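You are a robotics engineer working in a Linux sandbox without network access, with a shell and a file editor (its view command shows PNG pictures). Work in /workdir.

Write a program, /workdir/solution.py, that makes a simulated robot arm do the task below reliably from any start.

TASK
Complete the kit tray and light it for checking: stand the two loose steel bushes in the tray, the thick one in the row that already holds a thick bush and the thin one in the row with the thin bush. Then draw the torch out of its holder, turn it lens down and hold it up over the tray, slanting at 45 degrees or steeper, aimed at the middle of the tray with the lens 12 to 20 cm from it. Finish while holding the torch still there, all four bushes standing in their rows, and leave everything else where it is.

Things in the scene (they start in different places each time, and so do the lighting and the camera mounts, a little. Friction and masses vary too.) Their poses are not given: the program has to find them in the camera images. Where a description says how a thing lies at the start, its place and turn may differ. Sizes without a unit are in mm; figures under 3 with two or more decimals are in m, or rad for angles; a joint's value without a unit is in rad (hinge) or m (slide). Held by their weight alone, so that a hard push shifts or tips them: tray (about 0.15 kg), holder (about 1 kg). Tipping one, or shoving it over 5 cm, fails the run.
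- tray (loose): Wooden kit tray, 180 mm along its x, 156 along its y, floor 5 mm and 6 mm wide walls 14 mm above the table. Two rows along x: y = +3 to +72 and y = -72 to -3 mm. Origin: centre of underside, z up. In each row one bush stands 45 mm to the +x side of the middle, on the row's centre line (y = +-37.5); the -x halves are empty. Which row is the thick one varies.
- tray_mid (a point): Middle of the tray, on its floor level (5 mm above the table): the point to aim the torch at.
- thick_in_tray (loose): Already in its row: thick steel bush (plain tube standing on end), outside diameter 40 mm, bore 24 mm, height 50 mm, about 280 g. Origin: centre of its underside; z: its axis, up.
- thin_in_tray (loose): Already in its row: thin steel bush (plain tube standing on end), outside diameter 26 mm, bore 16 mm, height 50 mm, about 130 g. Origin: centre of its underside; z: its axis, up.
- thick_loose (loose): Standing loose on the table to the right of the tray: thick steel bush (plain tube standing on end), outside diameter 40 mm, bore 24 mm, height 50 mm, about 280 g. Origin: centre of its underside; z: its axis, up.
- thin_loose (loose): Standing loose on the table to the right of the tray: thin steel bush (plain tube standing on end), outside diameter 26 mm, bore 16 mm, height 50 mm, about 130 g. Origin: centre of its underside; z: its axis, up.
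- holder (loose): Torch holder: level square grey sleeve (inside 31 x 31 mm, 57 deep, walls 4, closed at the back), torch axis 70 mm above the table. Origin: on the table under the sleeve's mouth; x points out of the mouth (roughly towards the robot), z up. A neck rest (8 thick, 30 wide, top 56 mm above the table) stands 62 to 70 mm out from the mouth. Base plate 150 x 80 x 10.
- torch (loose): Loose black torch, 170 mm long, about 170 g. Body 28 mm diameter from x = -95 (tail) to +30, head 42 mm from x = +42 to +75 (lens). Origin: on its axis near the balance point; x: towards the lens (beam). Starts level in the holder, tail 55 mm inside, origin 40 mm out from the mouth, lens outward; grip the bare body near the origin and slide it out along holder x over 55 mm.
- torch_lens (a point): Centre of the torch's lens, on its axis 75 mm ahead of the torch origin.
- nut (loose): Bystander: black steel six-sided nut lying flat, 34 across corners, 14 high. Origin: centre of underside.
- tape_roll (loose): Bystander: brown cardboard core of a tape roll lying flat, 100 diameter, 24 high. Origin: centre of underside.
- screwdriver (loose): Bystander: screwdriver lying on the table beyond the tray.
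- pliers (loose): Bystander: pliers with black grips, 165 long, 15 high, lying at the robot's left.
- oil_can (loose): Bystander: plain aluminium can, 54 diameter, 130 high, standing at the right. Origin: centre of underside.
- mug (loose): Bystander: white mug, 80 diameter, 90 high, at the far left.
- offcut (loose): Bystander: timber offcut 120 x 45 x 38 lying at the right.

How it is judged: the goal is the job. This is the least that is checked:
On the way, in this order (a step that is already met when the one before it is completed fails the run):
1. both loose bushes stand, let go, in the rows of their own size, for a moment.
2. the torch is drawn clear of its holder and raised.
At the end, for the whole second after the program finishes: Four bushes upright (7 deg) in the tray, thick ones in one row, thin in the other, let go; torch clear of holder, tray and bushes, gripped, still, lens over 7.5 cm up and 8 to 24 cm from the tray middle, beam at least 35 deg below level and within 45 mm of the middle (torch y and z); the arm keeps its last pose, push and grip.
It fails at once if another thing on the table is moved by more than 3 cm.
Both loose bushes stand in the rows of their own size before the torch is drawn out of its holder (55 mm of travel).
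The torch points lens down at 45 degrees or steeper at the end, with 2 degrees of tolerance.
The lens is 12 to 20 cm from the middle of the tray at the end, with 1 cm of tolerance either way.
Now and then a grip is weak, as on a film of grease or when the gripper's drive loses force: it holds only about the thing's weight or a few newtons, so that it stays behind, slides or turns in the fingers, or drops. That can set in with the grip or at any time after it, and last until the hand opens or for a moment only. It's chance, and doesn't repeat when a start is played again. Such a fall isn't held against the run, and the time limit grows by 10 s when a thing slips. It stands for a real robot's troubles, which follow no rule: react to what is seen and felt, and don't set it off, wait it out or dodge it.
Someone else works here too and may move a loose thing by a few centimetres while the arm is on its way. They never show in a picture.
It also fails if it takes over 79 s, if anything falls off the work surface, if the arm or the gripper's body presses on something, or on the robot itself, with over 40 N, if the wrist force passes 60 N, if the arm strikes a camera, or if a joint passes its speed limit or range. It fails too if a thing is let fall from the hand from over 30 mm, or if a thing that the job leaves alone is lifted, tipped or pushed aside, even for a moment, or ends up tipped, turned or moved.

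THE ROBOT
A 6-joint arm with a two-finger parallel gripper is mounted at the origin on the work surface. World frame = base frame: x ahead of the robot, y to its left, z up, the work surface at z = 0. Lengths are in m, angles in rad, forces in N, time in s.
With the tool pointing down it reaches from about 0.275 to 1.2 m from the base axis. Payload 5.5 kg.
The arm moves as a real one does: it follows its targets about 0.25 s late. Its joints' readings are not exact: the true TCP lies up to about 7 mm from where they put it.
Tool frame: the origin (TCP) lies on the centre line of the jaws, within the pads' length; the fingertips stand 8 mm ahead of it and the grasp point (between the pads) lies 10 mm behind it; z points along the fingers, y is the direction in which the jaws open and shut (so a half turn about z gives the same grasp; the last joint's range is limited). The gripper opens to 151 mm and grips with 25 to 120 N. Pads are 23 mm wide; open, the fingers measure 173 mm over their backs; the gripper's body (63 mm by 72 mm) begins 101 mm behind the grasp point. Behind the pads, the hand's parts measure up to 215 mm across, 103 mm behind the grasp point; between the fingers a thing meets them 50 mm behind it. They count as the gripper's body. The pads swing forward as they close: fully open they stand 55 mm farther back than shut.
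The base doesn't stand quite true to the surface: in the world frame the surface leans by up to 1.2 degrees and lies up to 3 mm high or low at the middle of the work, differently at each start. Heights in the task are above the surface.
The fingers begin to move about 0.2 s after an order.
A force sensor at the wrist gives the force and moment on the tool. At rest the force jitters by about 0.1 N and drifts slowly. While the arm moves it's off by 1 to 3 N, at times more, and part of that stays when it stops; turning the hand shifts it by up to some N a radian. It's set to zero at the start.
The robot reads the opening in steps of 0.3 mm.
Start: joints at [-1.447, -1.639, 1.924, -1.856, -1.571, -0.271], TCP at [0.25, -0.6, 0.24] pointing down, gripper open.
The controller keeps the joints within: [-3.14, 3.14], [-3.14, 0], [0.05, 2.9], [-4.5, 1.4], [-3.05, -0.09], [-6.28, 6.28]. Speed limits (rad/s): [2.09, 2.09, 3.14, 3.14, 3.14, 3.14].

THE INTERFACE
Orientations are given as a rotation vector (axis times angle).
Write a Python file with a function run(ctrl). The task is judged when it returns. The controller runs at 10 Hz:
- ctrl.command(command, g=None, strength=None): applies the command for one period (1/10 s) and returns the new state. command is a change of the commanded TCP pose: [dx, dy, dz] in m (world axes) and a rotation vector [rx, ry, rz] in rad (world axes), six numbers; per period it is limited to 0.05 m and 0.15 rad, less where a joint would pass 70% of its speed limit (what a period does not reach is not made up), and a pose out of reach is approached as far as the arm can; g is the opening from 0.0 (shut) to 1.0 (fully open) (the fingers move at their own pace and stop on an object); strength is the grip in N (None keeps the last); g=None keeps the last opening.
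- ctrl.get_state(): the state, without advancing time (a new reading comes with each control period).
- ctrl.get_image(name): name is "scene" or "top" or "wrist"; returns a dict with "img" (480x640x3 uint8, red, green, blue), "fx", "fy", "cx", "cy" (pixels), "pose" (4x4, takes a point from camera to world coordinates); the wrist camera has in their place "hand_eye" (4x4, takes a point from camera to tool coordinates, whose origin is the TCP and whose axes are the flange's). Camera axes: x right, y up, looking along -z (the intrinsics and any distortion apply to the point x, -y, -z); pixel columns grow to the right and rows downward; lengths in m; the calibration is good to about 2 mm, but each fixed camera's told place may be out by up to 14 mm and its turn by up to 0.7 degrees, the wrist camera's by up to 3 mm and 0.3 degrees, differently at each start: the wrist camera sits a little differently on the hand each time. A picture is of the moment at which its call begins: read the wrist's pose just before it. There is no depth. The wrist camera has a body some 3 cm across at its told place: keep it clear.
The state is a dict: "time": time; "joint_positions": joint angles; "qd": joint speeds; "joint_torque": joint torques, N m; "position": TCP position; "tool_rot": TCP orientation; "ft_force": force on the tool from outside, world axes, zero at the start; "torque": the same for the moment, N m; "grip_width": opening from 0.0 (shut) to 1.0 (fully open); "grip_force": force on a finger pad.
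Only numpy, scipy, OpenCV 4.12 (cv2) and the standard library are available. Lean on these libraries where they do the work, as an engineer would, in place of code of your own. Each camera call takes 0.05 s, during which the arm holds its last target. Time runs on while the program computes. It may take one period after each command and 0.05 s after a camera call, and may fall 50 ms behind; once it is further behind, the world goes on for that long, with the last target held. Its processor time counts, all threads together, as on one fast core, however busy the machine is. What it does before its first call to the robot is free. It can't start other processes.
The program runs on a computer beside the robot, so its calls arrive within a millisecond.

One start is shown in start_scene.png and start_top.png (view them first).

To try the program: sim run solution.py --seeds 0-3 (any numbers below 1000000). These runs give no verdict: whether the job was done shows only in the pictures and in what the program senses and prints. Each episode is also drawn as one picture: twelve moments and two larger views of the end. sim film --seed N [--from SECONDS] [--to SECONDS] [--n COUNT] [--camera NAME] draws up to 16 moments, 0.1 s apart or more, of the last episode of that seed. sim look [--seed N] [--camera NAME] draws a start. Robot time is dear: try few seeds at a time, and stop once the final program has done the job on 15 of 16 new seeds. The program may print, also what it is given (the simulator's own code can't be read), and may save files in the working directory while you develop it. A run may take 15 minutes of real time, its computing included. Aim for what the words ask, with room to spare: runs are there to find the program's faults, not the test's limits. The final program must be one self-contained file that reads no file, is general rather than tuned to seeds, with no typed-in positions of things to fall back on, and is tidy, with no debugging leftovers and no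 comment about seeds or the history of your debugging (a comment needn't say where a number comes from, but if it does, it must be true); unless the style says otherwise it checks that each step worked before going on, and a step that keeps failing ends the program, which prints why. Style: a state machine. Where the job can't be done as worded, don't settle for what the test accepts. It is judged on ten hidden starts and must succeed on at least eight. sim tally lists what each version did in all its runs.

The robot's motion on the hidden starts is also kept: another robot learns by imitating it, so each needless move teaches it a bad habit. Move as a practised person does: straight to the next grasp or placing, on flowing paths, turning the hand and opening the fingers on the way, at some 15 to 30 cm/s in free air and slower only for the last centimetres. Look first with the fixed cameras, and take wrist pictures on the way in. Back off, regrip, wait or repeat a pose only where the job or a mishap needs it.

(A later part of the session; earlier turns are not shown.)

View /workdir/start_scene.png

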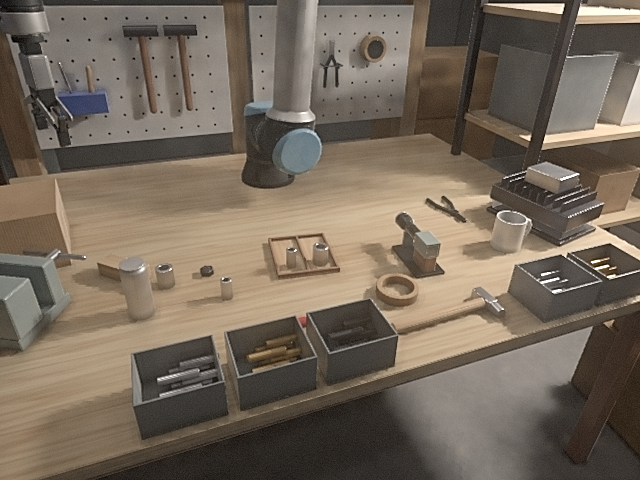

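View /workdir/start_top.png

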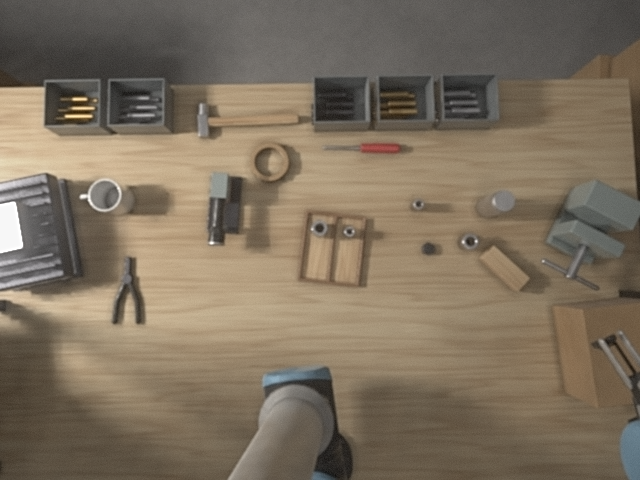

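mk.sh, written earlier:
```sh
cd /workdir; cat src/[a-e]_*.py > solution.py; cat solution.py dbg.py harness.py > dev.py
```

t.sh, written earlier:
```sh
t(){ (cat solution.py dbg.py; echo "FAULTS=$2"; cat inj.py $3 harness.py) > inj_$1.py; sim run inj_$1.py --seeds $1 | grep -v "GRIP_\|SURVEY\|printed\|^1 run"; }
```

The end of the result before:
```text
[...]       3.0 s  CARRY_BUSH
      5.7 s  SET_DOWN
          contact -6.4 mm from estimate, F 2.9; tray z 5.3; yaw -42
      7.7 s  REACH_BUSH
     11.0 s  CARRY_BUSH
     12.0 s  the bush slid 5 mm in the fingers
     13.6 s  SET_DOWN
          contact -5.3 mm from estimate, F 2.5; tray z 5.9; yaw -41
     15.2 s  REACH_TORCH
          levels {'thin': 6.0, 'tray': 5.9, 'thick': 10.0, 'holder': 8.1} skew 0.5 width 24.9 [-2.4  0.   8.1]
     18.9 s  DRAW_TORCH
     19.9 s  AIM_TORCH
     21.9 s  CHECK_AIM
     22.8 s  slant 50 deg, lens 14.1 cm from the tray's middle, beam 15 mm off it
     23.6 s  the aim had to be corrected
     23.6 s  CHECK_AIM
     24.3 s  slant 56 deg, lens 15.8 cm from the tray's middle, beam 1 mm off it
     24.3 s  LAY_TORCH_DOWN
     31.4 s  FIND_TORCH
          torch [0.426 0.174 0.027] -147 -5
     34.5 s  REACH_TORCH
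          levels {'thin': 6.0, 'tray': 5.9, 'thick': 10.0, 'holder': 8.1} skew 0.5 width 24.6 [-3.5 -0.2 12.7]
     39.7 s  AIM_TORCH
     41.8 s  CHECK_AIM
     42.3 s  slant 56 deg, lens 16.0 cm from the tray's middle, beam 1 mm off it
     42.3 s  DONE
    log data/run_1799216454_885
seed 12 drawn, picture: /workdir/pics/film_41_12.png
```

```bash
cd /workdir && ls && cat mk.sh t.sh inj.py && wc -l src/*.py && cat src/a_head.py src/b_view.py
```

```bash
cd /workdir && cat src/c_things.py
```

```bash
cd /workdir && cat src/d_arm.py
```

```bash
cd /workdir && head -c 29000 src/e_job.py
```

```bash
cd /workdir && tail -c +29001 src/e_job.py
```

View /workdir/pics/film_40_22.png

```text
cap.py
data
dbg.py
det.py
det2.py
dev.py
dev2.py
drop.py
ex.py
harness.py
inj.py
inj_12.py
inj_20.py
inj_21.py
inj_22.py
inj_23.py
lay.py
lib.py
m_scene0.png
m_scene1.png
m_top0.png
m_top1.png
mk.sh
pics
solution.py
src
start_scene.png
start_top.png
stop.py
t.sh
t1.py
t10.py
t11.py
t12.py
t2.py
t3.py
t4.py
t5.py
t6.py
t7.py
t8.py
t9.py
tr.py
v.py
v2.py
v3.py
v4.py
v5.py
w.png
z.png
z2.png
cd /workdir; cat src/[a-e]_*.py > solution.py; cat solution.py dbg.py harness.py > dev.py
t(){ (cat solution.py dbg.py; echo "FAULTS=$2"; cat inj.py $3 harness.py) > inj_$1.py; sim run inj_$1.py --seeds $1 | grep -v "GRIP_\|SURVEY\|printed\|^1 run"; }

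import random as _rd
class Job(Job):
    def __init__(s,c):
        super().__init__(c); s.used=set(); s.now=None; a=s.arm; step=a.step; adv=a.advance; s.loosen=0
        def advance(route):
            for key,(st,size,frac) in enumerate(FAULTS):
                if key not in s.used and st==s.now and size in (None,s.bush and s.bush.size) and route.done>frac*route.length:
                    s.used.add(key); s.loosen=3; s.w=a.opening+0.006; print('      INJECT',st,size,frac)
            adv(route)
        def stp(pose=None):
            keep=a.opening_order
            if s.loosen: a.opening_order=s.w; s.loosen-=1
            step(pose); a.opening_order=keep
        a.step=stp; a.advance=advance
    def say(s,t):
        if t.isupper(): s.now=t
        super().say(t)
    def choose(s):
        r=super().choose()
        if s.bush and s.bush.lying: print('      lying',s.bush.track.position.round(3),round(np.degrees(s.bush.lying_yaw)))
        if s.torch is not None and not s.torch_seated: print('      torch',s.torch[:3,3].round(3),round(np.degrees(heading(s.torch))),round(-np.degrees(np.arcsin(s.torch[2,0]))))
        return r
  113 src/a_head.py
  220 src/b_view.py
  372 src/c_things.py
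  280 src/d_arm.py
  846 src/e_job.py
 1831 total
"""Complete the kit tray with two bushes, then hold the torch over it.

The top camera gives the layout; the wrist camera refines each target on the way in and
watches what is in the hand. The job itself is the state machine in class Job.
Units are m, rad, N and s; poses are 4x4 matrices.
"""
from collections import Counter
from dataclasses import dataclass
from enum import Enum, auto
from itertools import product

import cv2
import numpy as np
from scipy.interpolate import BSpline
from scipy.optimize import least_squares
from scipy.spatial.distance import cdist
from scipy.spatial.transform import Rotation

cv2.setNumThreads(1)

# The things, as the task describes them.
BUSH_HEIGHT = 0.050
BUSH_RADII = {"thick": (0.012, 0.020), "thin": (0.008, 0.013)}  # bore, outside
TRAY_HALF = np.array([0.090, 0.078])
TRAY_FLOOR, TRAY_WALL = 0.005, 0.014
SEAT_X, ROW_Y = 0.045, 0.0375
TORCH_AXIS_HEIGHT = 0.070
TORCH_TAIL, TORCH_LENS = -0.095, 0.075
TORCH_BODY_RADIUS, TORCH_HEAD_RADIUS = 0.014, 0.021
SLEEVE_MOUTH, SLEEVE_BACK, SLEEVE_HALF = -0.040, -0.101, 0.0195  # about the seated torch
OFFCUT_HALF, OFFCUT_HEIGHT = (0.060, 0.0225), 0.038
CAN_HEIGHT = 0.130
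FULL_OPENING = 0.151

# The part of the bench that is searched, as two (x, y) corners.
WORK_AREA = np.array([[0.26, -0.62], [0.84, 0.62]])

X, Y, Z = np.eye(3)


class JobFailed(Exception):
    """The job cannot go on; the message says why."""


# ---------------------------------------------------------------- geometry

def make_pose(position, yaw=0.0, pitch=0.0):
    """A frame turned about z, then about its own y (positive pitch dips its x axis)."""
    pose = np.eye(4)
    pose[:3, :3] = Rotation.from_euler("ZY", [yaw, pitch]).as_matrix()
    pose[:3, 3] = position
    return pose


def hand_pose(position, yaw, lean=0.0):
    """The hand pointing down, camera side towards yaw, its body leaning to that side."""
    return make_pose(position, yaw, lean) @ np.diag([1.0, -1.0, -1.0, 1.0])


def apply(pose, points):
    return np.asarray(points) @ pose[:3, :3].T + pose[:3, 3]


def apply_each(poses, points):
    """The points under each of many poses."""
    return points @ poses[:, :3, :3].transpose(0, 2, 1) + poses[:, None, :3, 3]


def heading(pose):
    return np.arctan2(pose[1, 0], pose[0, 0])


def slant(pose):
    """How far the pose's x axis dips below level."""
    return np.arcsin(np.clip(-pose[2, 0], -1.0, 1.0))


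def wrap(angle):
    return (angle + np.pi) % (2 * np.pi) - np.pi


def turn_between(start, end):
    """The rotation vector, in world axes, that takes one pose's axes to the other's."""
    return Rotation.from_matrix(end[:3, :3] @ start[:3, :3].T).as_rotvec()


def displaced(pose, shift, turn=(0.0, 0.0, 0.0)):
    """The pose shifted, and turned about its own origin, in world axes."""
    result = pose.copy()
    result[:3, :3] = Rotation.from_rotvec(turn).as_matrix() @ pose[:3, :3]
    result[:3, 3] += shift
    return result


def distance(a, b):
    return float(np.linalg.norm(np.subtract(a, b)))


def box_points(x, y, z):
    return np.stack(np.meshgrid(x, y, z), axis=-1).reshape(-1, 3)


def shifted_copies(pose, ahead, aside):
    """Copies of a pose on a level grid of offsets along and across its heading."""
    offsets = box_points(ahead, aside, [0.0])
    copies = np.tile(pose, (len(offsets), 1, 1))
    copies[:, :3, 3] = apply(make_pose(pose[:3, 3], heading(pose)), offsets)
    return copies


def limited(vector, most):
    return vector * min(1.0, most / max(np.linalg.norm(vector), 1e-12))


# ---------------------------------------------------------------- pictures

# Feature channels: log brightness, log red/blue, log red/green, and 1 where the hand is not.
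BRIGHT, WARM, RED, CLEAR = range(4)


class View:
    """One picture with its camera. Colour ratios tell steel from wood in light and shade."""

    def __init__(self, shot, camera, hand=None):
        lens = np.array([[shot["fx"], 0, -shot["cx"]], [0, -shot["fy"], -shot["cy"]], [0, 0, -1]])
        self.eye = camera[:3, 3]
        self.matrix = lens @ np.linalg.inv(camera)[:3]
        colour = np.log(shot["img"].astype(np.float32) + 8)
        mix = np.array([[1 / 3, 1 / 3, 1 / 3], [1, 0, -1], [1, -1, 0]])
        clear = np.ones(colour.shape[:2], np.float32)
        if hand is not None:
            cv2.fillConvexPoly(clear, cv2.convexHull(self.pixels(hand).astype(np.int32)), 0)
        self.features = np.dstack([cv2.transform(colour, mix), clear])

    def pixels(self, points):
        h = np.asarray(points) @ self.matrix[:, :3].T + self.matrix[:, 3]
        return h[..., :2] / np.maximum(h[..., 2:], 1e-6)

    def read(self, pixels):
        """The features at a two-dimensional array of pixel positions."""
        return cv2.remap(self.features, pixels.astype(np.float32), None, cv2.INTER_LINEAR,
                         borderMode=cv2.BORDER_REPLICATE)

    def sample(self, points):
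        return self.read(self.pixels(points))

    def shows(self, points, border=4):
        uv = self.pixels(points)
        size = np.array(self.features.shape[1::-1])
        return np.all((uv > border) & (uv < size - border), axis=-1)


class Plan:
    """A picture redrawn as a map of the level plane at one height (columns: x, rows: y)."""

    def __init__(self, view, height, area, cell):
        self.corner, self.cell = np.array(area[0]), cell
        size = tuple(np.round(np.subtract(area[1], area[0]) / cell).astype(int))
        to_world = np.array([[cell, 0, self.corner[0]], [0, cell, self.corner[1]],
                             [0, 0, height], [0, 0, 1]])
        self.features = cv2.warpPerspective(view.features, view.matrix @ to_world, size,
                                            flags=cv2.INTER_LINEAR | cv2.WARP_INVERSE_MAP)

    def places(self, mask):
        """The (x, y) of the cells that a mask marks."""
        return self.corner + np.argwhere(mask)[:, ::-1] * self.cell

    def ring_mean(self, inner, outer):
        """Around every cell, the mean of each feature over an annulus (a disc if inner is 0)."""
        n = int(outer / self.cell) + 1
        r = np.hypot(*np.mgrid[-n:n + 1, -n:n + 1])
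        kernel = np.clip(outer / self.cell - r + 0.5, 0, 1)
        if inner:
            kernel *= np.clip(r - inner / self.cell + 0.5, 0, 1)
        return cv2.filter2D(self.features, -1, kernel / kernel.sum())

    def peaks(self, score, count, apart):
        """The highest separate maxima of a score map, as (score, xy)."""
        score, found = score.copy(), []
        for _ in range(count):
            _, value, _, at = cv2.minMaxLoc(score)
            found.append((value, self.corner + np.array(at) * self.cell))
            cv2.circle(score, at, int(apart / self.cell), -1e3, -1)
        return found

    def pattern(self, boxes, reach, yaw):
        """A small map with (x0, x1, y0, y1, value) boxes painted on it, turned by yaw."""
        n = int(reach / self.cell)
        rows, columns = np.mgrid[-n:n + 1, -n:n + 1] * self.cell
        x = columns * np.cos(yaw) + rows * np.sin(yaw)
        y = rows * np.cos(yaw) - columns * np.sin(yaw)
        pattern = np.zeros_like(x)
        for x0, x1, y0, y1, value in boxes:
            inside = np.minimum(np.minimum(x - x0, x1 - x), np.minimum(y - y0, y1 - y))
            pattern += np.clip(inside / self.cell + 0.5, 0, 1) * (value - pattern)
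        return pattern.astype(np.float32)

    def match(self, image, boxes, reach, yaws):
        """For each yaw, the best (score, xy, yaw) of a pattern of boxes; the best first."""
        results = []
        for yaw in yaws:
            pattern = self.pattern(boxes, reach, yaw)
            n = len(pattern) // 2
            scores = cv2.matchTemplate(image, pattern, cv2.TM_CCOEFF_NORMED)
            _, score, _, at = cv2.minMaxLoc(scores)
            results.append((score, self.corner + (np.array(at) + n) * self.cell, yaw))
        return sorted(results, key=lambda result: -result[0])

    def patches(self, image, half, rim, yaws):
        """For each yaw, the best (contrast, xy, yaw) of a rectangle against all four sides."""
        x, y = half
        results = []
        for yaw in yaws:
            kernels = [self.pattern([(*box, 1.0)], np.hypot(x, y) + rim, yaw) for box in (
                (-x, x, -y, y), (-x, x, y, y + rim), (-x, x, -y - rim, -y),
                (x, x + rim, -y, y), (-x - rim, -x, -y, y))]
            inside, *sides = (cv2.filter2D(image, -1, k / k.sum()) for k in kernels)
            results.append((*self.peaks(inside - np.max(sides, axis=0), 1, 0)[0], yaw))
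        return sorted(results, key=lambda result: -result[0])


def around(centre, reach):
    return np.array([np.subtract(centre[:2], reach), np.add(centre[:2], reach)])


def fan(middle, half_degrees, step_degrees):
    return middle + np.radians(np.arange(-half_degrees, half_degrees + 1e-6, step_degrees))


def match_edges(view, edges, pose, reach, steel):
    """Seek a thing's edges in a picture, within reach pixels of where its pose puts them.

    An edge is any step in colour, or for steel a step from bright grey to warmer or darker.
    Returns a function that gives, for a pose, the pixel distances from the edges found.
    """
    points, along, outward = edges
    uv = view.pixels(apply(pose, points))
    normal = (view.pixels(apply(pose, points + 1e-4 * along)) - uv) @ [[0, 1], [-1, 0]]
    normal /= np.linalg.norm(normal, axis=1, keepdims=True) + 1e-12
    away = view.pixels(apply(pose, points + 1e-4 * outward)) - uv
    normal *= np.sign(np.sum(normal * away, axis=1, keepdims=True))

    offsets = np.arange(-reach - 1, reach + 1.01, 0.5)
    profile = view.read(uv[:, None] + normal[:, None] * offsets[:, None])
    step = profile[:, 4:] - profile[:, :-4]
    if steel:
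        strength = np.maximum(step[..., WARM] / 0.05, -step[..., BRIGHT] / 0.2)
    else:
        strength = np.hypot(step[..., WARM] / 0.05, step[..., BRIGHT] / 0.1)
    best = np.clip(strength.argmax(axis=1), 1, strength.shape[1] - 2)
    left, peak, right = (strength[np.arange(len(uv)), best + k] for k in (-1, 0, 1))
    fine = np.clip((right - left) / np.maximum(4 * peak - 2 * left - 2 * right, 1e-6), -1, 1)
    found = uv + normal * (offsets[best + 2] + 0.5 * fine)[:, None]
    seen = (peak > 1) & view.shows(apply(pose, points))
    points, found, normal = points[seen], found[seen], normal[seen]
    return lambda at: np.sum((view.pixels(apply(at, points)) - found) * normal, axis=1)


def fit_edges(sightings, place, spread, reaches, steel=False):
    """Fit a thing's edges to pictures; returns its pose and the share of edge points that fit.

    sightings are pairs of a view and the thing's edges: in its own frame, points, the edges'
    directions there and the directions away from it. place(parameters) is its pose, expected
    within spread of zero. The edges are sought within each of reaches in turn.
    """
    spread = np.array(spread, float)
    values, total = np.zeros(len(spread)), sum(len(edges[0]) for _, edges in sightings)
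    if total < 20:
        return place(values), 0.0
    for reach in reaches:
        matches = [match_edges(*sighting, place(values), reach, steel) for sighting in sightings]

        def misses(v):
            pose = place(v)
            return np.concatenate([match(pose) for match in matches])

        def residuals(v):
            """Stray edges count for little (Cauchy's loss); the expected values count in full."""
            miss = misses(v) / (reach / 4)
            return np.r_[np.sign(miss) * np.sqrt(np.log1p(miss ** 2)) * reach / 4, v / spread]

        values = least_squares(residuals, values, x_scale=spread, ftol=1e-3, max_nfev=15).x
    return place(values), np.sum(np.abs(misses(values)) < 1.2) / total


def in_sight(view, pose, edges):
    """The edge points of a thing at pose that are in the picture and not behind the hand."""
    world = apply(pose, edges[0])
    keep = view.shows(world)
    column, row = view.pixels(world[keep]).astype(int).T
    keep[keep] = view.features[row, column, CLEAR] > 0
    return tuple(part[keep] for part in edges)


def circle(count):
    """Unit radial and tangent vectors of points on a circle about z."""
    angles = np.linspace(0, 2 * np.pi, count, endpoint=False)
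    radial = np.c_[np.cos(angles), np.sin(angles), np.zeros(count)]
    return radial, np.cross(Z, radial)


def straight_edge(start, end, outward, count):
    points = np.linspace(start, end, count)
    along = (points[-1] - points[0]) / distance(start, end)
    return points, np.tile(along, (count, 1)), np.tile(outward, (count, 1))


def join(*edges):
    return tuple(np.vstack(parts) for parts in zip(*edges))


def turned_outline(view, pose, sections, ends):
    """The silhouette of a turned part that lies along the x axis of pose.

    sections are (x0, r0, x1, r1, points a side); ends are (x, r, +1 or -1 as it faces).
    """
    eye = apply(np.linalg.inv(pose), view.eye)
    bearing, reach = np.arctan2(eye[2], eye[1]), np.hypot(eye[1], eye[2])

    def radial(angle):
        return np.stack([np.zeros_like(angle), np.cos(angle), np.sin(angle)], axis=-1)

    edges = []
    for x0, r0, x1, r1, count in sections:
        for side in (-1, 1):
            out = radial(bearing + side * np.arccos(r0 / reach))
            edges.append(straight_edge(x0 * X + r0 * out, x1 * X + r1 * out, out, count))
    for x, r, facing in ends:
        far_side = np.pi if (eye[0] - x) * facing > 0 else 0.0
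        out = radial(bearing + far_side + np.linspace(-0.9, 0.9, 10))
        edges.append((x * X + r * out, np.cross(X, out), np.tile(facing * X, (10, 1))))
    return join(*edges)
```

```text

# ---------------------------------------------------------------- bushes

def ring_scores(plan, size):
    """How much each cell of the top picture's map looks like a grey ring round a dark bore."""
    bore, outside = BUSH_RADII[size]
    hole, whole = plan.ring_mean(0, 0.8 * bore), plan.ring_mean(0, outside)
    ring = plan.ring_mean(1.1 * bore, 0.95 * outside)
    table = plan.ring_mean(outside + 0.004, outside + 0.010)
    dark = np.clip(ring[..., BRIGHT] - hole[..., BRIGHT], 0, None)
    grey = np.clip(table[..., WARM] - ring[..., WARM], 0, None)
    black = np.clip(table[..., BRIGHT] - whole[..., BRIGHT] - 0.5, 0, None)  # as the nut is
    return np.sqrt(dark * grey) - 2 * cv2.dilate(black, np.ones((11, 11)))


def ring_edges(size):
    """The edges of a bush's top face. They are faceted and show a little inside their radii."""
    bore, outside = BUSH_RADII[size]
    radial, tangent = circle(32)
    return join((radial * (outside - 0.0005), tangent, radial),
                (radial * (bore - 0.0004), tangent, -radial))


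def sight_standing(view, size, near, reach):
    """The tops of the standing bushes of one size near a point, the nearest first."""
    bore, outside = BUSH_RADII[size]
    plan = Plan(view, near[2], around(near, reach + outside), 0.0015 if reach < 0.1 else 0.002)
    ring = plan.ring_mean(bore, outside - 0.001)
    hole = plan.ring_mean(0, bore - 0.002) - ring
    beside = plan.ring_mean(outside + 0.001, outside + 0.005) - ring
    score = np.minimum(hole[..., WARM] - 0.25 * hole[..., BRIGHT], beside[..., WARM])
    tops = []
    for value, xy in plan.peaks(score, 4 if reach < 0.1 else 8, outside):
        if value > 0.04 and distance(xy, near[:2]) < reach:
            top, support = fit_edges([(view, ring_edges(size))],
                                     lambda v: make_pose(v + [*xy, near[2]]),
                                     [0.02] * 3, (5, 3), steel=True)
            if support > 0.55 and abs(top[2, 3] - near[2]) < 0.035:
                tops.append(top[:3, 3])
    return sorted(tops, key=lambda top: distance(top, near))


def sight_held_bush(view, size, top):
    """Where the top of the bush in the hand is now; it can only slide down from the pose top."""
    best, best_support = None, 0.4
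    for slide in (0.0, 0.008, 0.016, 0.024):
        pose, support = fit_edges(
            [(view, ring_edges(size))], lambda v: top @ make_pose([0.0, v[0], v[1] - slide]),
            [0.003, 0.01], (5, 3), steel=True)
        if support > best_support:
            best, best_support = pose, support
            if not slide:
                break
    return best


def sight_lying(view, size, near, reach, yaws, others=()):
    """A bush on its side near a point, as a pose at its middle with x along it, or None.

    others are the (position, radius) of bushes that are not to be taken for it.
    """
    radius, half = BUSH_RADII[size][1], BUSH_HEIGHT / 2
    plan = Plan(view, near[2], around(near, reach + 0.04), 0.003)
    clear = plan.features[..., CLEAR] > 0.99
    if not clear.any():
        return None
    wood = np.median(plan.features[clear], axis=0)
    greyness = np.clip(wood[WARM] - plan.features[..., WARM], 0, 0.3)
    black = cv2.blur(plan.features[..., BRIGHT], (7, 7)) < wood[BRIGHT] - 0.85
    greyness[black | ~clear] = 0
    for position, other_radius in others:
        shown = view.eye + (position - view.eye) * (near - view.eye)[2] / (position - view.eye)[2]
        cell = np.round((shown[:2] - plan.corner) / plan.cell).astype(int)
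        cv2.circle(greyness, tuple(cell), round(other_radius / plan.cell) + 1, 0, -1)
    # Its flanks mirror the bench, so it shows slim and only its ends are sharp.
    slim = 0.88 * radius
    best, best_score = None, 0.0
    for contrast, xy, yaw in plan.patches(greyness, (half + 0.002, slim), 0.007, yaws)[:5]:
        if contrast > 0.07:
            start = make_pose([*xy, near[2]], yaw)
            edges = turned_outline(view, start, [(0.003 - half, slim, half - 0.003, slim, 10)],
                                   [(-half, radius, -1), (half, radius, 1)])
            pose, support = fit_edges([(view, edges)], lambda v: displaced(start, v[:3], v[3] * Z),
                                      [0.01, 0.01, 0.001, 0.2], (8, 5, 4), steel=True)
            if support > 0.42 and support + 2 * contrast > best_score:
                best, best_score = pose, support + 2 * contrast
    return best


# ---------------------------------------------------------------- tray, holder and torch

def match_tray(view, surface, area, yaws, cell, shade=1.0):
    """Find the tray by its walls, which are redder and darker than what lies beside them.

    shade is the weight of darkness, which helps from afar but is misled by shadows close up.
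    """
    plan = Plan(view, surface + 0.012, area, cell)
    clear = (plan.features[..., CLEAR] > 0.99).astype(np.float32)
    walls = (4 * plan.features[..., RED] - shade * plan.features[..., BRIGHT]) * clear
    local = [cv2.GaussianBlur(image, (0, 0), 0.015 / cell) for image in (walls, clear)]
    walls = np.clip(walls - local[0] / (local[1] + 1e-3), -0.3, 0.6) * clear
    x, y = TRAY_HALF
    boxes = [(-x, x, -y, y, 1.0), (0.006 - x, x - 0.006, 0.003, y - 0.006, 0.0),
             (0.006 - x, x - 0.006, 0.006 - y, -0.003, 0.0)]
    score, xy, yaw = plan.match(walls, boxes, 0.122, yaws)[0]
    return score, make_pose([*xy, surface], yaw)


def tray_shift(before, now, tray):
    """How far the tray has been moved between two pictures of one fixed camera."""
    def texture(view, reach):
        features = Plan(view, tray[2, 3] + TRAY_WALL, around(tray[:3, 3], reach), 0.003).features
        image = features[..., :CLEAR] * np.float32([1, 2, 4])
        return image - cv2.GaussianBlur(image, (0, 0), 6)

    scores = cv2.matchTemplate(texture(now, 0.18), texture(before, 0.12), cv2.TM_CCOEFF_NORMED)
    _, best, _, at = cv2.minMaxLoc(scores)
    middle = len(scores) // 2
    unmoved = scores[middle - 2:middle + 3, middle - 2:middle + 3].max()
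    return np.r_[0.003 * (np.array(at) - middle), 0.0] * (best > max(0.5, unmoved + 0.15))


def blackness(plan):
    """A map that is 1 on black and grey things, 0 on the bench and between where unseen."""
    clear = plan.features[..., CLEAR] > 0.99
    warm = plan.features[..., WARM]
    wood = np.percentile(warm[clear], 70) if clear.any() else 0.0
    return np.where(clear, np.clip((wood - warm - 0.05) / 0.2, 0, 1), 0.35).astype(np.float32)


def torch_boxes(start):
    return [(start, 0.04, -TORCH_BODY_RADIUS, TORCH_BODY_RADIUS, 1.0),
            (0.04, TORCH_LENS, -TORCH_HEAD_RADIUS, TORCH_HEAD_RADIUS, 1.0)]


def match_holder(view, surface, area, yaws):
    """Find the holder with the torch in it, roughly; the pose is the torch's."""
    plan = Plan(view, surface + 0.075, area, 0.003)
    # The base plate lies lower, so it shows smaller and shifted towards the camera.
    shrink = 0.065 / (view.eye[2] - surface - 0.01)
    nadir = make_pose(np.zeros(3), -np.mean(yaws))[:2, :2] @ (view.eye[:2] - area.mean(axis=0))
    plate = (1 - shrink) * np.array([-0.11, 0.04, -0.04, 0.04]) + shrink * np.repeat(nadir, 2)
    boxes = [(*plate, 1.0),
             (SLEEVE_BACK, SLEEVE_MOUTH, -SLEEVE_HALF, SLEEVE_HALF, 1.0),
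             *torch_boxes(SLEEVE_MOUTH)]
    score, xy, yaw = plan.match(blackness(plan), boxes, 0.13, yaws)[0]
    return score, make_pose([*xy, surface + TORCH_AXIS_HEIGHT], yaw)


def torch_outline(view, torch, head_only=False):
    """The torch's silhouette. Its glossy flanks mirror the bench, so it shows a little slim."""
    body, head = TORCH_BODY_RADIUS - 0.0008, TORCH_HEAD_RADIUS - 0.001
    sections = [(0.032, body + 0.0012, 0.040, head - 0.0012, 4), (0.045, head, 0.068, head, 7)]
    ends = [(TORCH_LENS - 0.001, head, 1)]
    if not head_only:
        sections.append((-0.085, body, 0.026, body, 24))
        ends.append((TORCH_TAIL, body, -1))
    return turned_outline(view, torch, sections, ends)


def holder_outline(view, seated, with_torch):
    """What can be seen of the sleeve's top face and of the seated torch's head."""
    glow, trim = 0.0005, 0.003  # the bright face shows a little large
    a, b, w, h = SLEEVE_BACK - glow, SLEEVE_MOUTH + glow, SLEEVE_HALF + glow, SLEEVE_HALF
    edges = [straight_edge([a + trim, w, h], [b - trim, w, h], Y, 16),
             straight_edge([a + trim, -w, h], [b - trim, -w, h], -Y, 16),
             straight_edge([a, trim - w, h], [a, w - trim, h], -X, 10),
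             straight_edge([b, trim - w, h], [b, w - trim, h], X, 14)]
    if with_torch:
        edges.append(torch_outline(view, seated, head_only=True))
    return in_sight(view, seated, join(*edges))


def fit_holder(view, seated, with_torch=True):
    """The holder's pose, given as the seated torch's, close to the one given, or None."""
    edges = holder_outline(view, seated, with_torch)
    pose, support = fit_edges([(view, edges)], lambda v: displaced(seated, v[:3], v[3] * Z),
                              [0.02, 0.02, 0.01, 0.1], (5, 4, 3))
    return pose if support > 0.8 and len(edges[0]) >= 45 else None


def search_holder(view, seated):
    """The holder's pose within some centimetres of the one given, or None."""
    _, rough = match_holder(view, seated[2, 3] - TORCH_AXIS_HEIGHT, around(seated[:3, 3], 0.195),
                            fan(heading(seated), 18, 3))
    points, _, outward = holder_outline(view, rough, True)
    if len(points) < 45:
        return None
    steps = np.arange(-0.012, 0.0121, 0.002)
    starts = np.concatenate([shifted_copies(displaced(rough, 0, turn * Z), steps, steps)
                             for turn in fan(0.0, 3, 3)])
    inside, outside = (view.sample(apply_each(starts, points + side * 0.0015 * outward))
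                       for side in (-1, 1))
    step = np.hypot(2 * (outside - inside)[..., WARM], (outside - inside)[..., BRIGHT])
    return fit_holder(view, starts[np.argmax(np.minimum(step, 0.3).mean(axis=1))])


def torch_contrast(view, poses):
    """For each pose, how much blacker the picture is inside the torch than just outside it."""
    x = np.r_[np.linspace(-0.088, -0.02, 6), 0.02, 0.047, 0.054, 0.061, 0.068]
    radius = np.where(x > 0.04, TORCH_HEAD_RADIUS, TORCH_BODY_RADIUS)
    origin, axis = poses[:, None, :3, 3], poses[:, None, :3, 0]
    across = np.cross(axis, view.eye - origin)
    across /= np.linalg.norm(across, axis=2, keepdims=True)

    def black(along, aside):
        features = view.sample(origin + along[:, None] * axis + aside[:, None] * across)
        return -features[..., WARM] - 0.5 * features[..., BRIGHT]

    ends, middle = np.array([TORCH_TAIL, TORCH_LENS]), np.zeros(2)
    steps = [black(x, side * (radius - 0.004)) - black(x, side * (radius + 0.003))
             for side in (-1, 1)]
    steps += [black(ends * 0.9, middle) - black(ends * 1.15, middle)] * 2
    return np.clip(np.hstack(steps), -0.2, 0.5).mean(axis=1)


def resting_height(pitch):
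    """The height of the torch's origin when it slants so and its lower end is on the bench."""
    return max(TORCH_HEAD_RADIUS * np.cos(pitch) + np.sin(pitch) * (0.075 if pitch > 0 else 0.042),
               TORCH_BODY_RADIUS * np.cos(pitch) + np.sin(pitch) * TORCH_TAIL)


def torch_guesses(view, torch, level, pitches, yaws, ahead, aside):
    """Resting poses that would show at about the same place in the picture as the one given."""
    ray, guesses = torch[:3, 3] - view.eye, []
    for pitch, yaw in product(pitches, yaws):
        origin = view.eye + ray * (level + resting_height(pitch) - view.eye[2]) / ray[2]
        guesses.append(shifted_copies(make_pose(origin, yaw, pitch), ahead, aside))
    return np.concatenate(guesses)


def spot_fallen_torch(view, level, near, reach):
    """Rough poses, by one picture, of what may be the torch lying or leaning on something."""
    plan = Plan(view, level + 0.03, around(near, reach + 0.1), 0.004)
    matches = plan.match(blackness(plan), torch_boxes(TORCH_TAIL), 0.1, fan(0.0, 177, 6))
    return [make_pose([*xy, level + 0.03], yaw + flip)
            for (score, xy, yaw), flip in product(matches[:5], (0.0, np.pi)) if score > 0.45]


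def fit_fallen_torch(views, level, rough):
    """The torch's pose from rough ones in the first of two pictures, or None.

    One picture from above hardly tells a torch that leans from one that lies flat.
    """
    def best(guesses):
        return guesses[np.argmax(sum(torch_contrast(view, guesses) for view in views))]

    fits = []
    for start in rough:
        start = best(torch_guesses(views[0], start, level, np.radians(np.arange(-27, 34, 6)),
                                   [heading(start)], np.linspace(-0.06, 0.06, 25),
                                   np.linspace(-0.009, 0.009, 7)))
        start = best(torch_guesses(views[0], start, level, fan(slant(start), 6, 3),
                                   fan(heading(start), 4, 2), np.linspace(-0.006, 0.006, 5),
                                   np.linspace(-0.003, 0.003, 5)))
        fits.append(fit_edges(
            [(view, torch_outline(view, start)) for view in views],
            lambda v: displaced(start @ make_pose(np.zeros(3), 0.0, v[4]), v[:3], v[3] * Z),
            [0.01, 0.01, 0.003, 0.05, 0.05], (5, 4, 3)))
    pose, support = max(fits, key=lambda fit: fit[1])
    pose[2, 3] = max(pose[2, 3], level + resting_height(slant(pose)) - 0.003)
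    return pose if support > 0.58 else None


def sight_half_drawn_torch(view, seated):
    """The pose of a torch whose tail is still in the sleeve, or None."""
    fits = []
    for drawn in np.arange(0.0, 0.051, 0.005):
        start = seated @ make_pose(drawn * X)
        fits.append(fit_edges([(view, torch_outline(view, start, head_only=True))],
                              lambda v: start @ make_pose(v), [0.01, 0.002, 0.0005], (5, 3)))
    pose, support = max(fits, key=lambda fit: fit[1])
    return displaced(pose, (seated - pose)[2, 3] * Z) if support > 0.75 else None


def sight_held_torch(view, torch):
    """The held torch's pose in a picture from the side, or None; it can slide and tilt."""
    def place(start, v):
        return start @ make_pose([v[0], 0.0, v[1]], 0.0, v[2])

    slips = box_points(np.arange(-0.05, 0.1, 0.005), [0.0], np.linspace(-0.03, 0.03, 16))
    tilted = np.array([place(torch, (0.0, 0.0, tilt)) for tilt in fan(0.0, 50, 5)])
    starts = np.repeat(tilted, len(slips), axis=0)
    starts[:, :3, 3] = apply_each(tilted, slips).reshape(-1, 3)
    start = starts[np.argmax(torch_contrast(view, starts))]
    pose, support = fit_edges([(view, torch_outline(view, start))], lambda v: place(start, v),
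                              [0.01, 0.01, 0.1], (4, 2))
    return pose if support > 0.5 else None


def tail_is_at(view, torch):
    """Whether a wrist picture shows the end of the held torch's tail where it should be."""
    end = straight_edge([TORCH_TAIL, -0.01, 0.012], [TORCH_TAIL, 0.01, 0.012], -X, 20)
    pose, support = fit_edges([(view, end)], lambda v: torch @ make_pose(v[0] * X, v[1]),
                              [0.01, 0.1], (8, 3))
    return support > 0.7 and distance(pose[:3, 3], torch[:3, 3]) < 0.004


def torch_stripe(view, torch):
    """The brightness along the top of the torch, every half millimetre from 50 mm behind it."""
    points = box_points(np.arange(-0.05, 0.062, 0.0005), np.linspace(-0.008, 0.008, 9), [0.015])
    stripe = view.sample(apply(torch, points).reshape(9, -1, 3))[..., BRIGHT]
    return stripe.mean(axis=0, keepdims=True)


def stripe_slide(before, now):
    """How far the torch has slid tail first between two stripes."""
    before, now = (s - cv2.GaussianBlur(s, (0, 0), 12) for s in (before, now))
    scores = cv2.matchTemplate(now, before[:, 110:], cv2.TM_CCOEFF_NORMED)[0, ::-1]
    best = int(np.argmax(scores))
    return 0.0005 * best if scores[best] > max(0.5, scores[:6].max() + 0.2) else 0.0


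# ---------------------------------------------------------------- bystanders

def columns(places, radius, height):
    """Obstacles as upright cylinders: rows of x, y, radius, height."""
    places = np.reshape(places, (-1, 2))
    return np.c_[places, np.tile([radius, height], (len(places), 1))]


def find_offcut(view, tray, wood):
    """The offcut is wood on wood: a patch to the right, warmer or lighter than the bench."""
    right = np.array([WORK_AREA[0] + [0.04, 0], [WORK_AREA[1, 0] - 0.18, tray[1, 3] - 0.15]])
    plan = Plan(view, OFFCUT_HEIGHT, right, 0.004)
    tint = plan.features - wood
    tint[tint[..., RED] > 0.2] = 0  # the screwdriver's handle
    image = np.clip(tint[..., WARM] + 2 * tint[..., RED], -0.03, 0.25) + 0.3 * tint[..., BRIGHT]
    _, xy, yaw = plan.patches(image, OFFCUT_HALF, 0.010, fan(0.0, 85, 10))[0]
    return make_pose([*xy, 0.0], yaw)


def map_bystanders(view, tray, holder, bushes):
    """What stands about on the bench, from the top picture, as upright cylinders."""
    high, low = (Plan(view, z, WORK_AREA, 0.004) for z in (CAN_HEIGHT, 0.02))
    wood = np.median(low.features.reshape(-1, 4), axis=0)
    grid = np.zeros(low.features.shape[:2], bool)
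    grid[::3, ::3] = True

    def away_from(places, centres, gap):
        return places[cdist(places, np.array(centres)[:, :2]).min(axis=1) > gap]

    # Anything grey and wider than a bush is taken to be as tall as the can.
    grey = (high.features[..., WARM] < wood[WARM] - 0.13).astype(np.uint8)
    disc = cv2.getStructuringElement(cv2.MORPH_ELLIPSE, (11, 11))
    tall = high.places(grid & (cv2.morphologyEx(grey, cv2.MORPH_OPEN, disc) > 0))
    small = low.places(grid & ((low.features[..., WARM] < wood[WARM] - 0.15)
                               | (low.features[..., RED] > wood[RED] + 0.3)))
    x, y = OFFCUT_HALF
    offcut = apply(find_offcut(view, tray, wood), np.outer(np.linspace(y - x, x - y, 4), X))
    torch = apply(holder, np.outer(np.linspace(-0.1, 0.06, 9), X))
    return np.vstack([columns(away_from(tall, torch, 0.075), 0.008, CAN_HEIGHT),
                      columns(away_from(away_from(small, bushes, 0.036), torch, 0.06), 0.008, 0.022),
                      columns(away_from(offcut[:, :2], bushes, 0.036), 1.25 * y, OFFCUT_HEIGHT)])


class Track:
    """A thing's place, fused over wrist pictures: each fixes it well across the line of sight."""

    def __init__(self, position, height_doubt=0.01):
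        self.position = np.array(position, float)
        self.covariance = np.diag([0.03, 0.03, height_doubt]) ** 2

    def update(self, position, eye):
        ray, miss = position - eye, position - self.position
        moved = np.linalg.norm(np.cross(miss, ray)) > 0.007 * np.linalg.norm(ray)
        self.covariance += np.diag([1.0, 1.0, 0.0]) * (0.03 if moved else 0.0004) ** 2
        noise = 0.002 ** 2 * (ray @ ray) * np.eye(3) + 0.03 ** 2 * np.outer(ray, ray)
        gain = self.covariance @ np.linalg.inv(self.covariance + noise)
        self.position = self.position + gain @ miss
        self.covariance -= gain @ self.covariance
```

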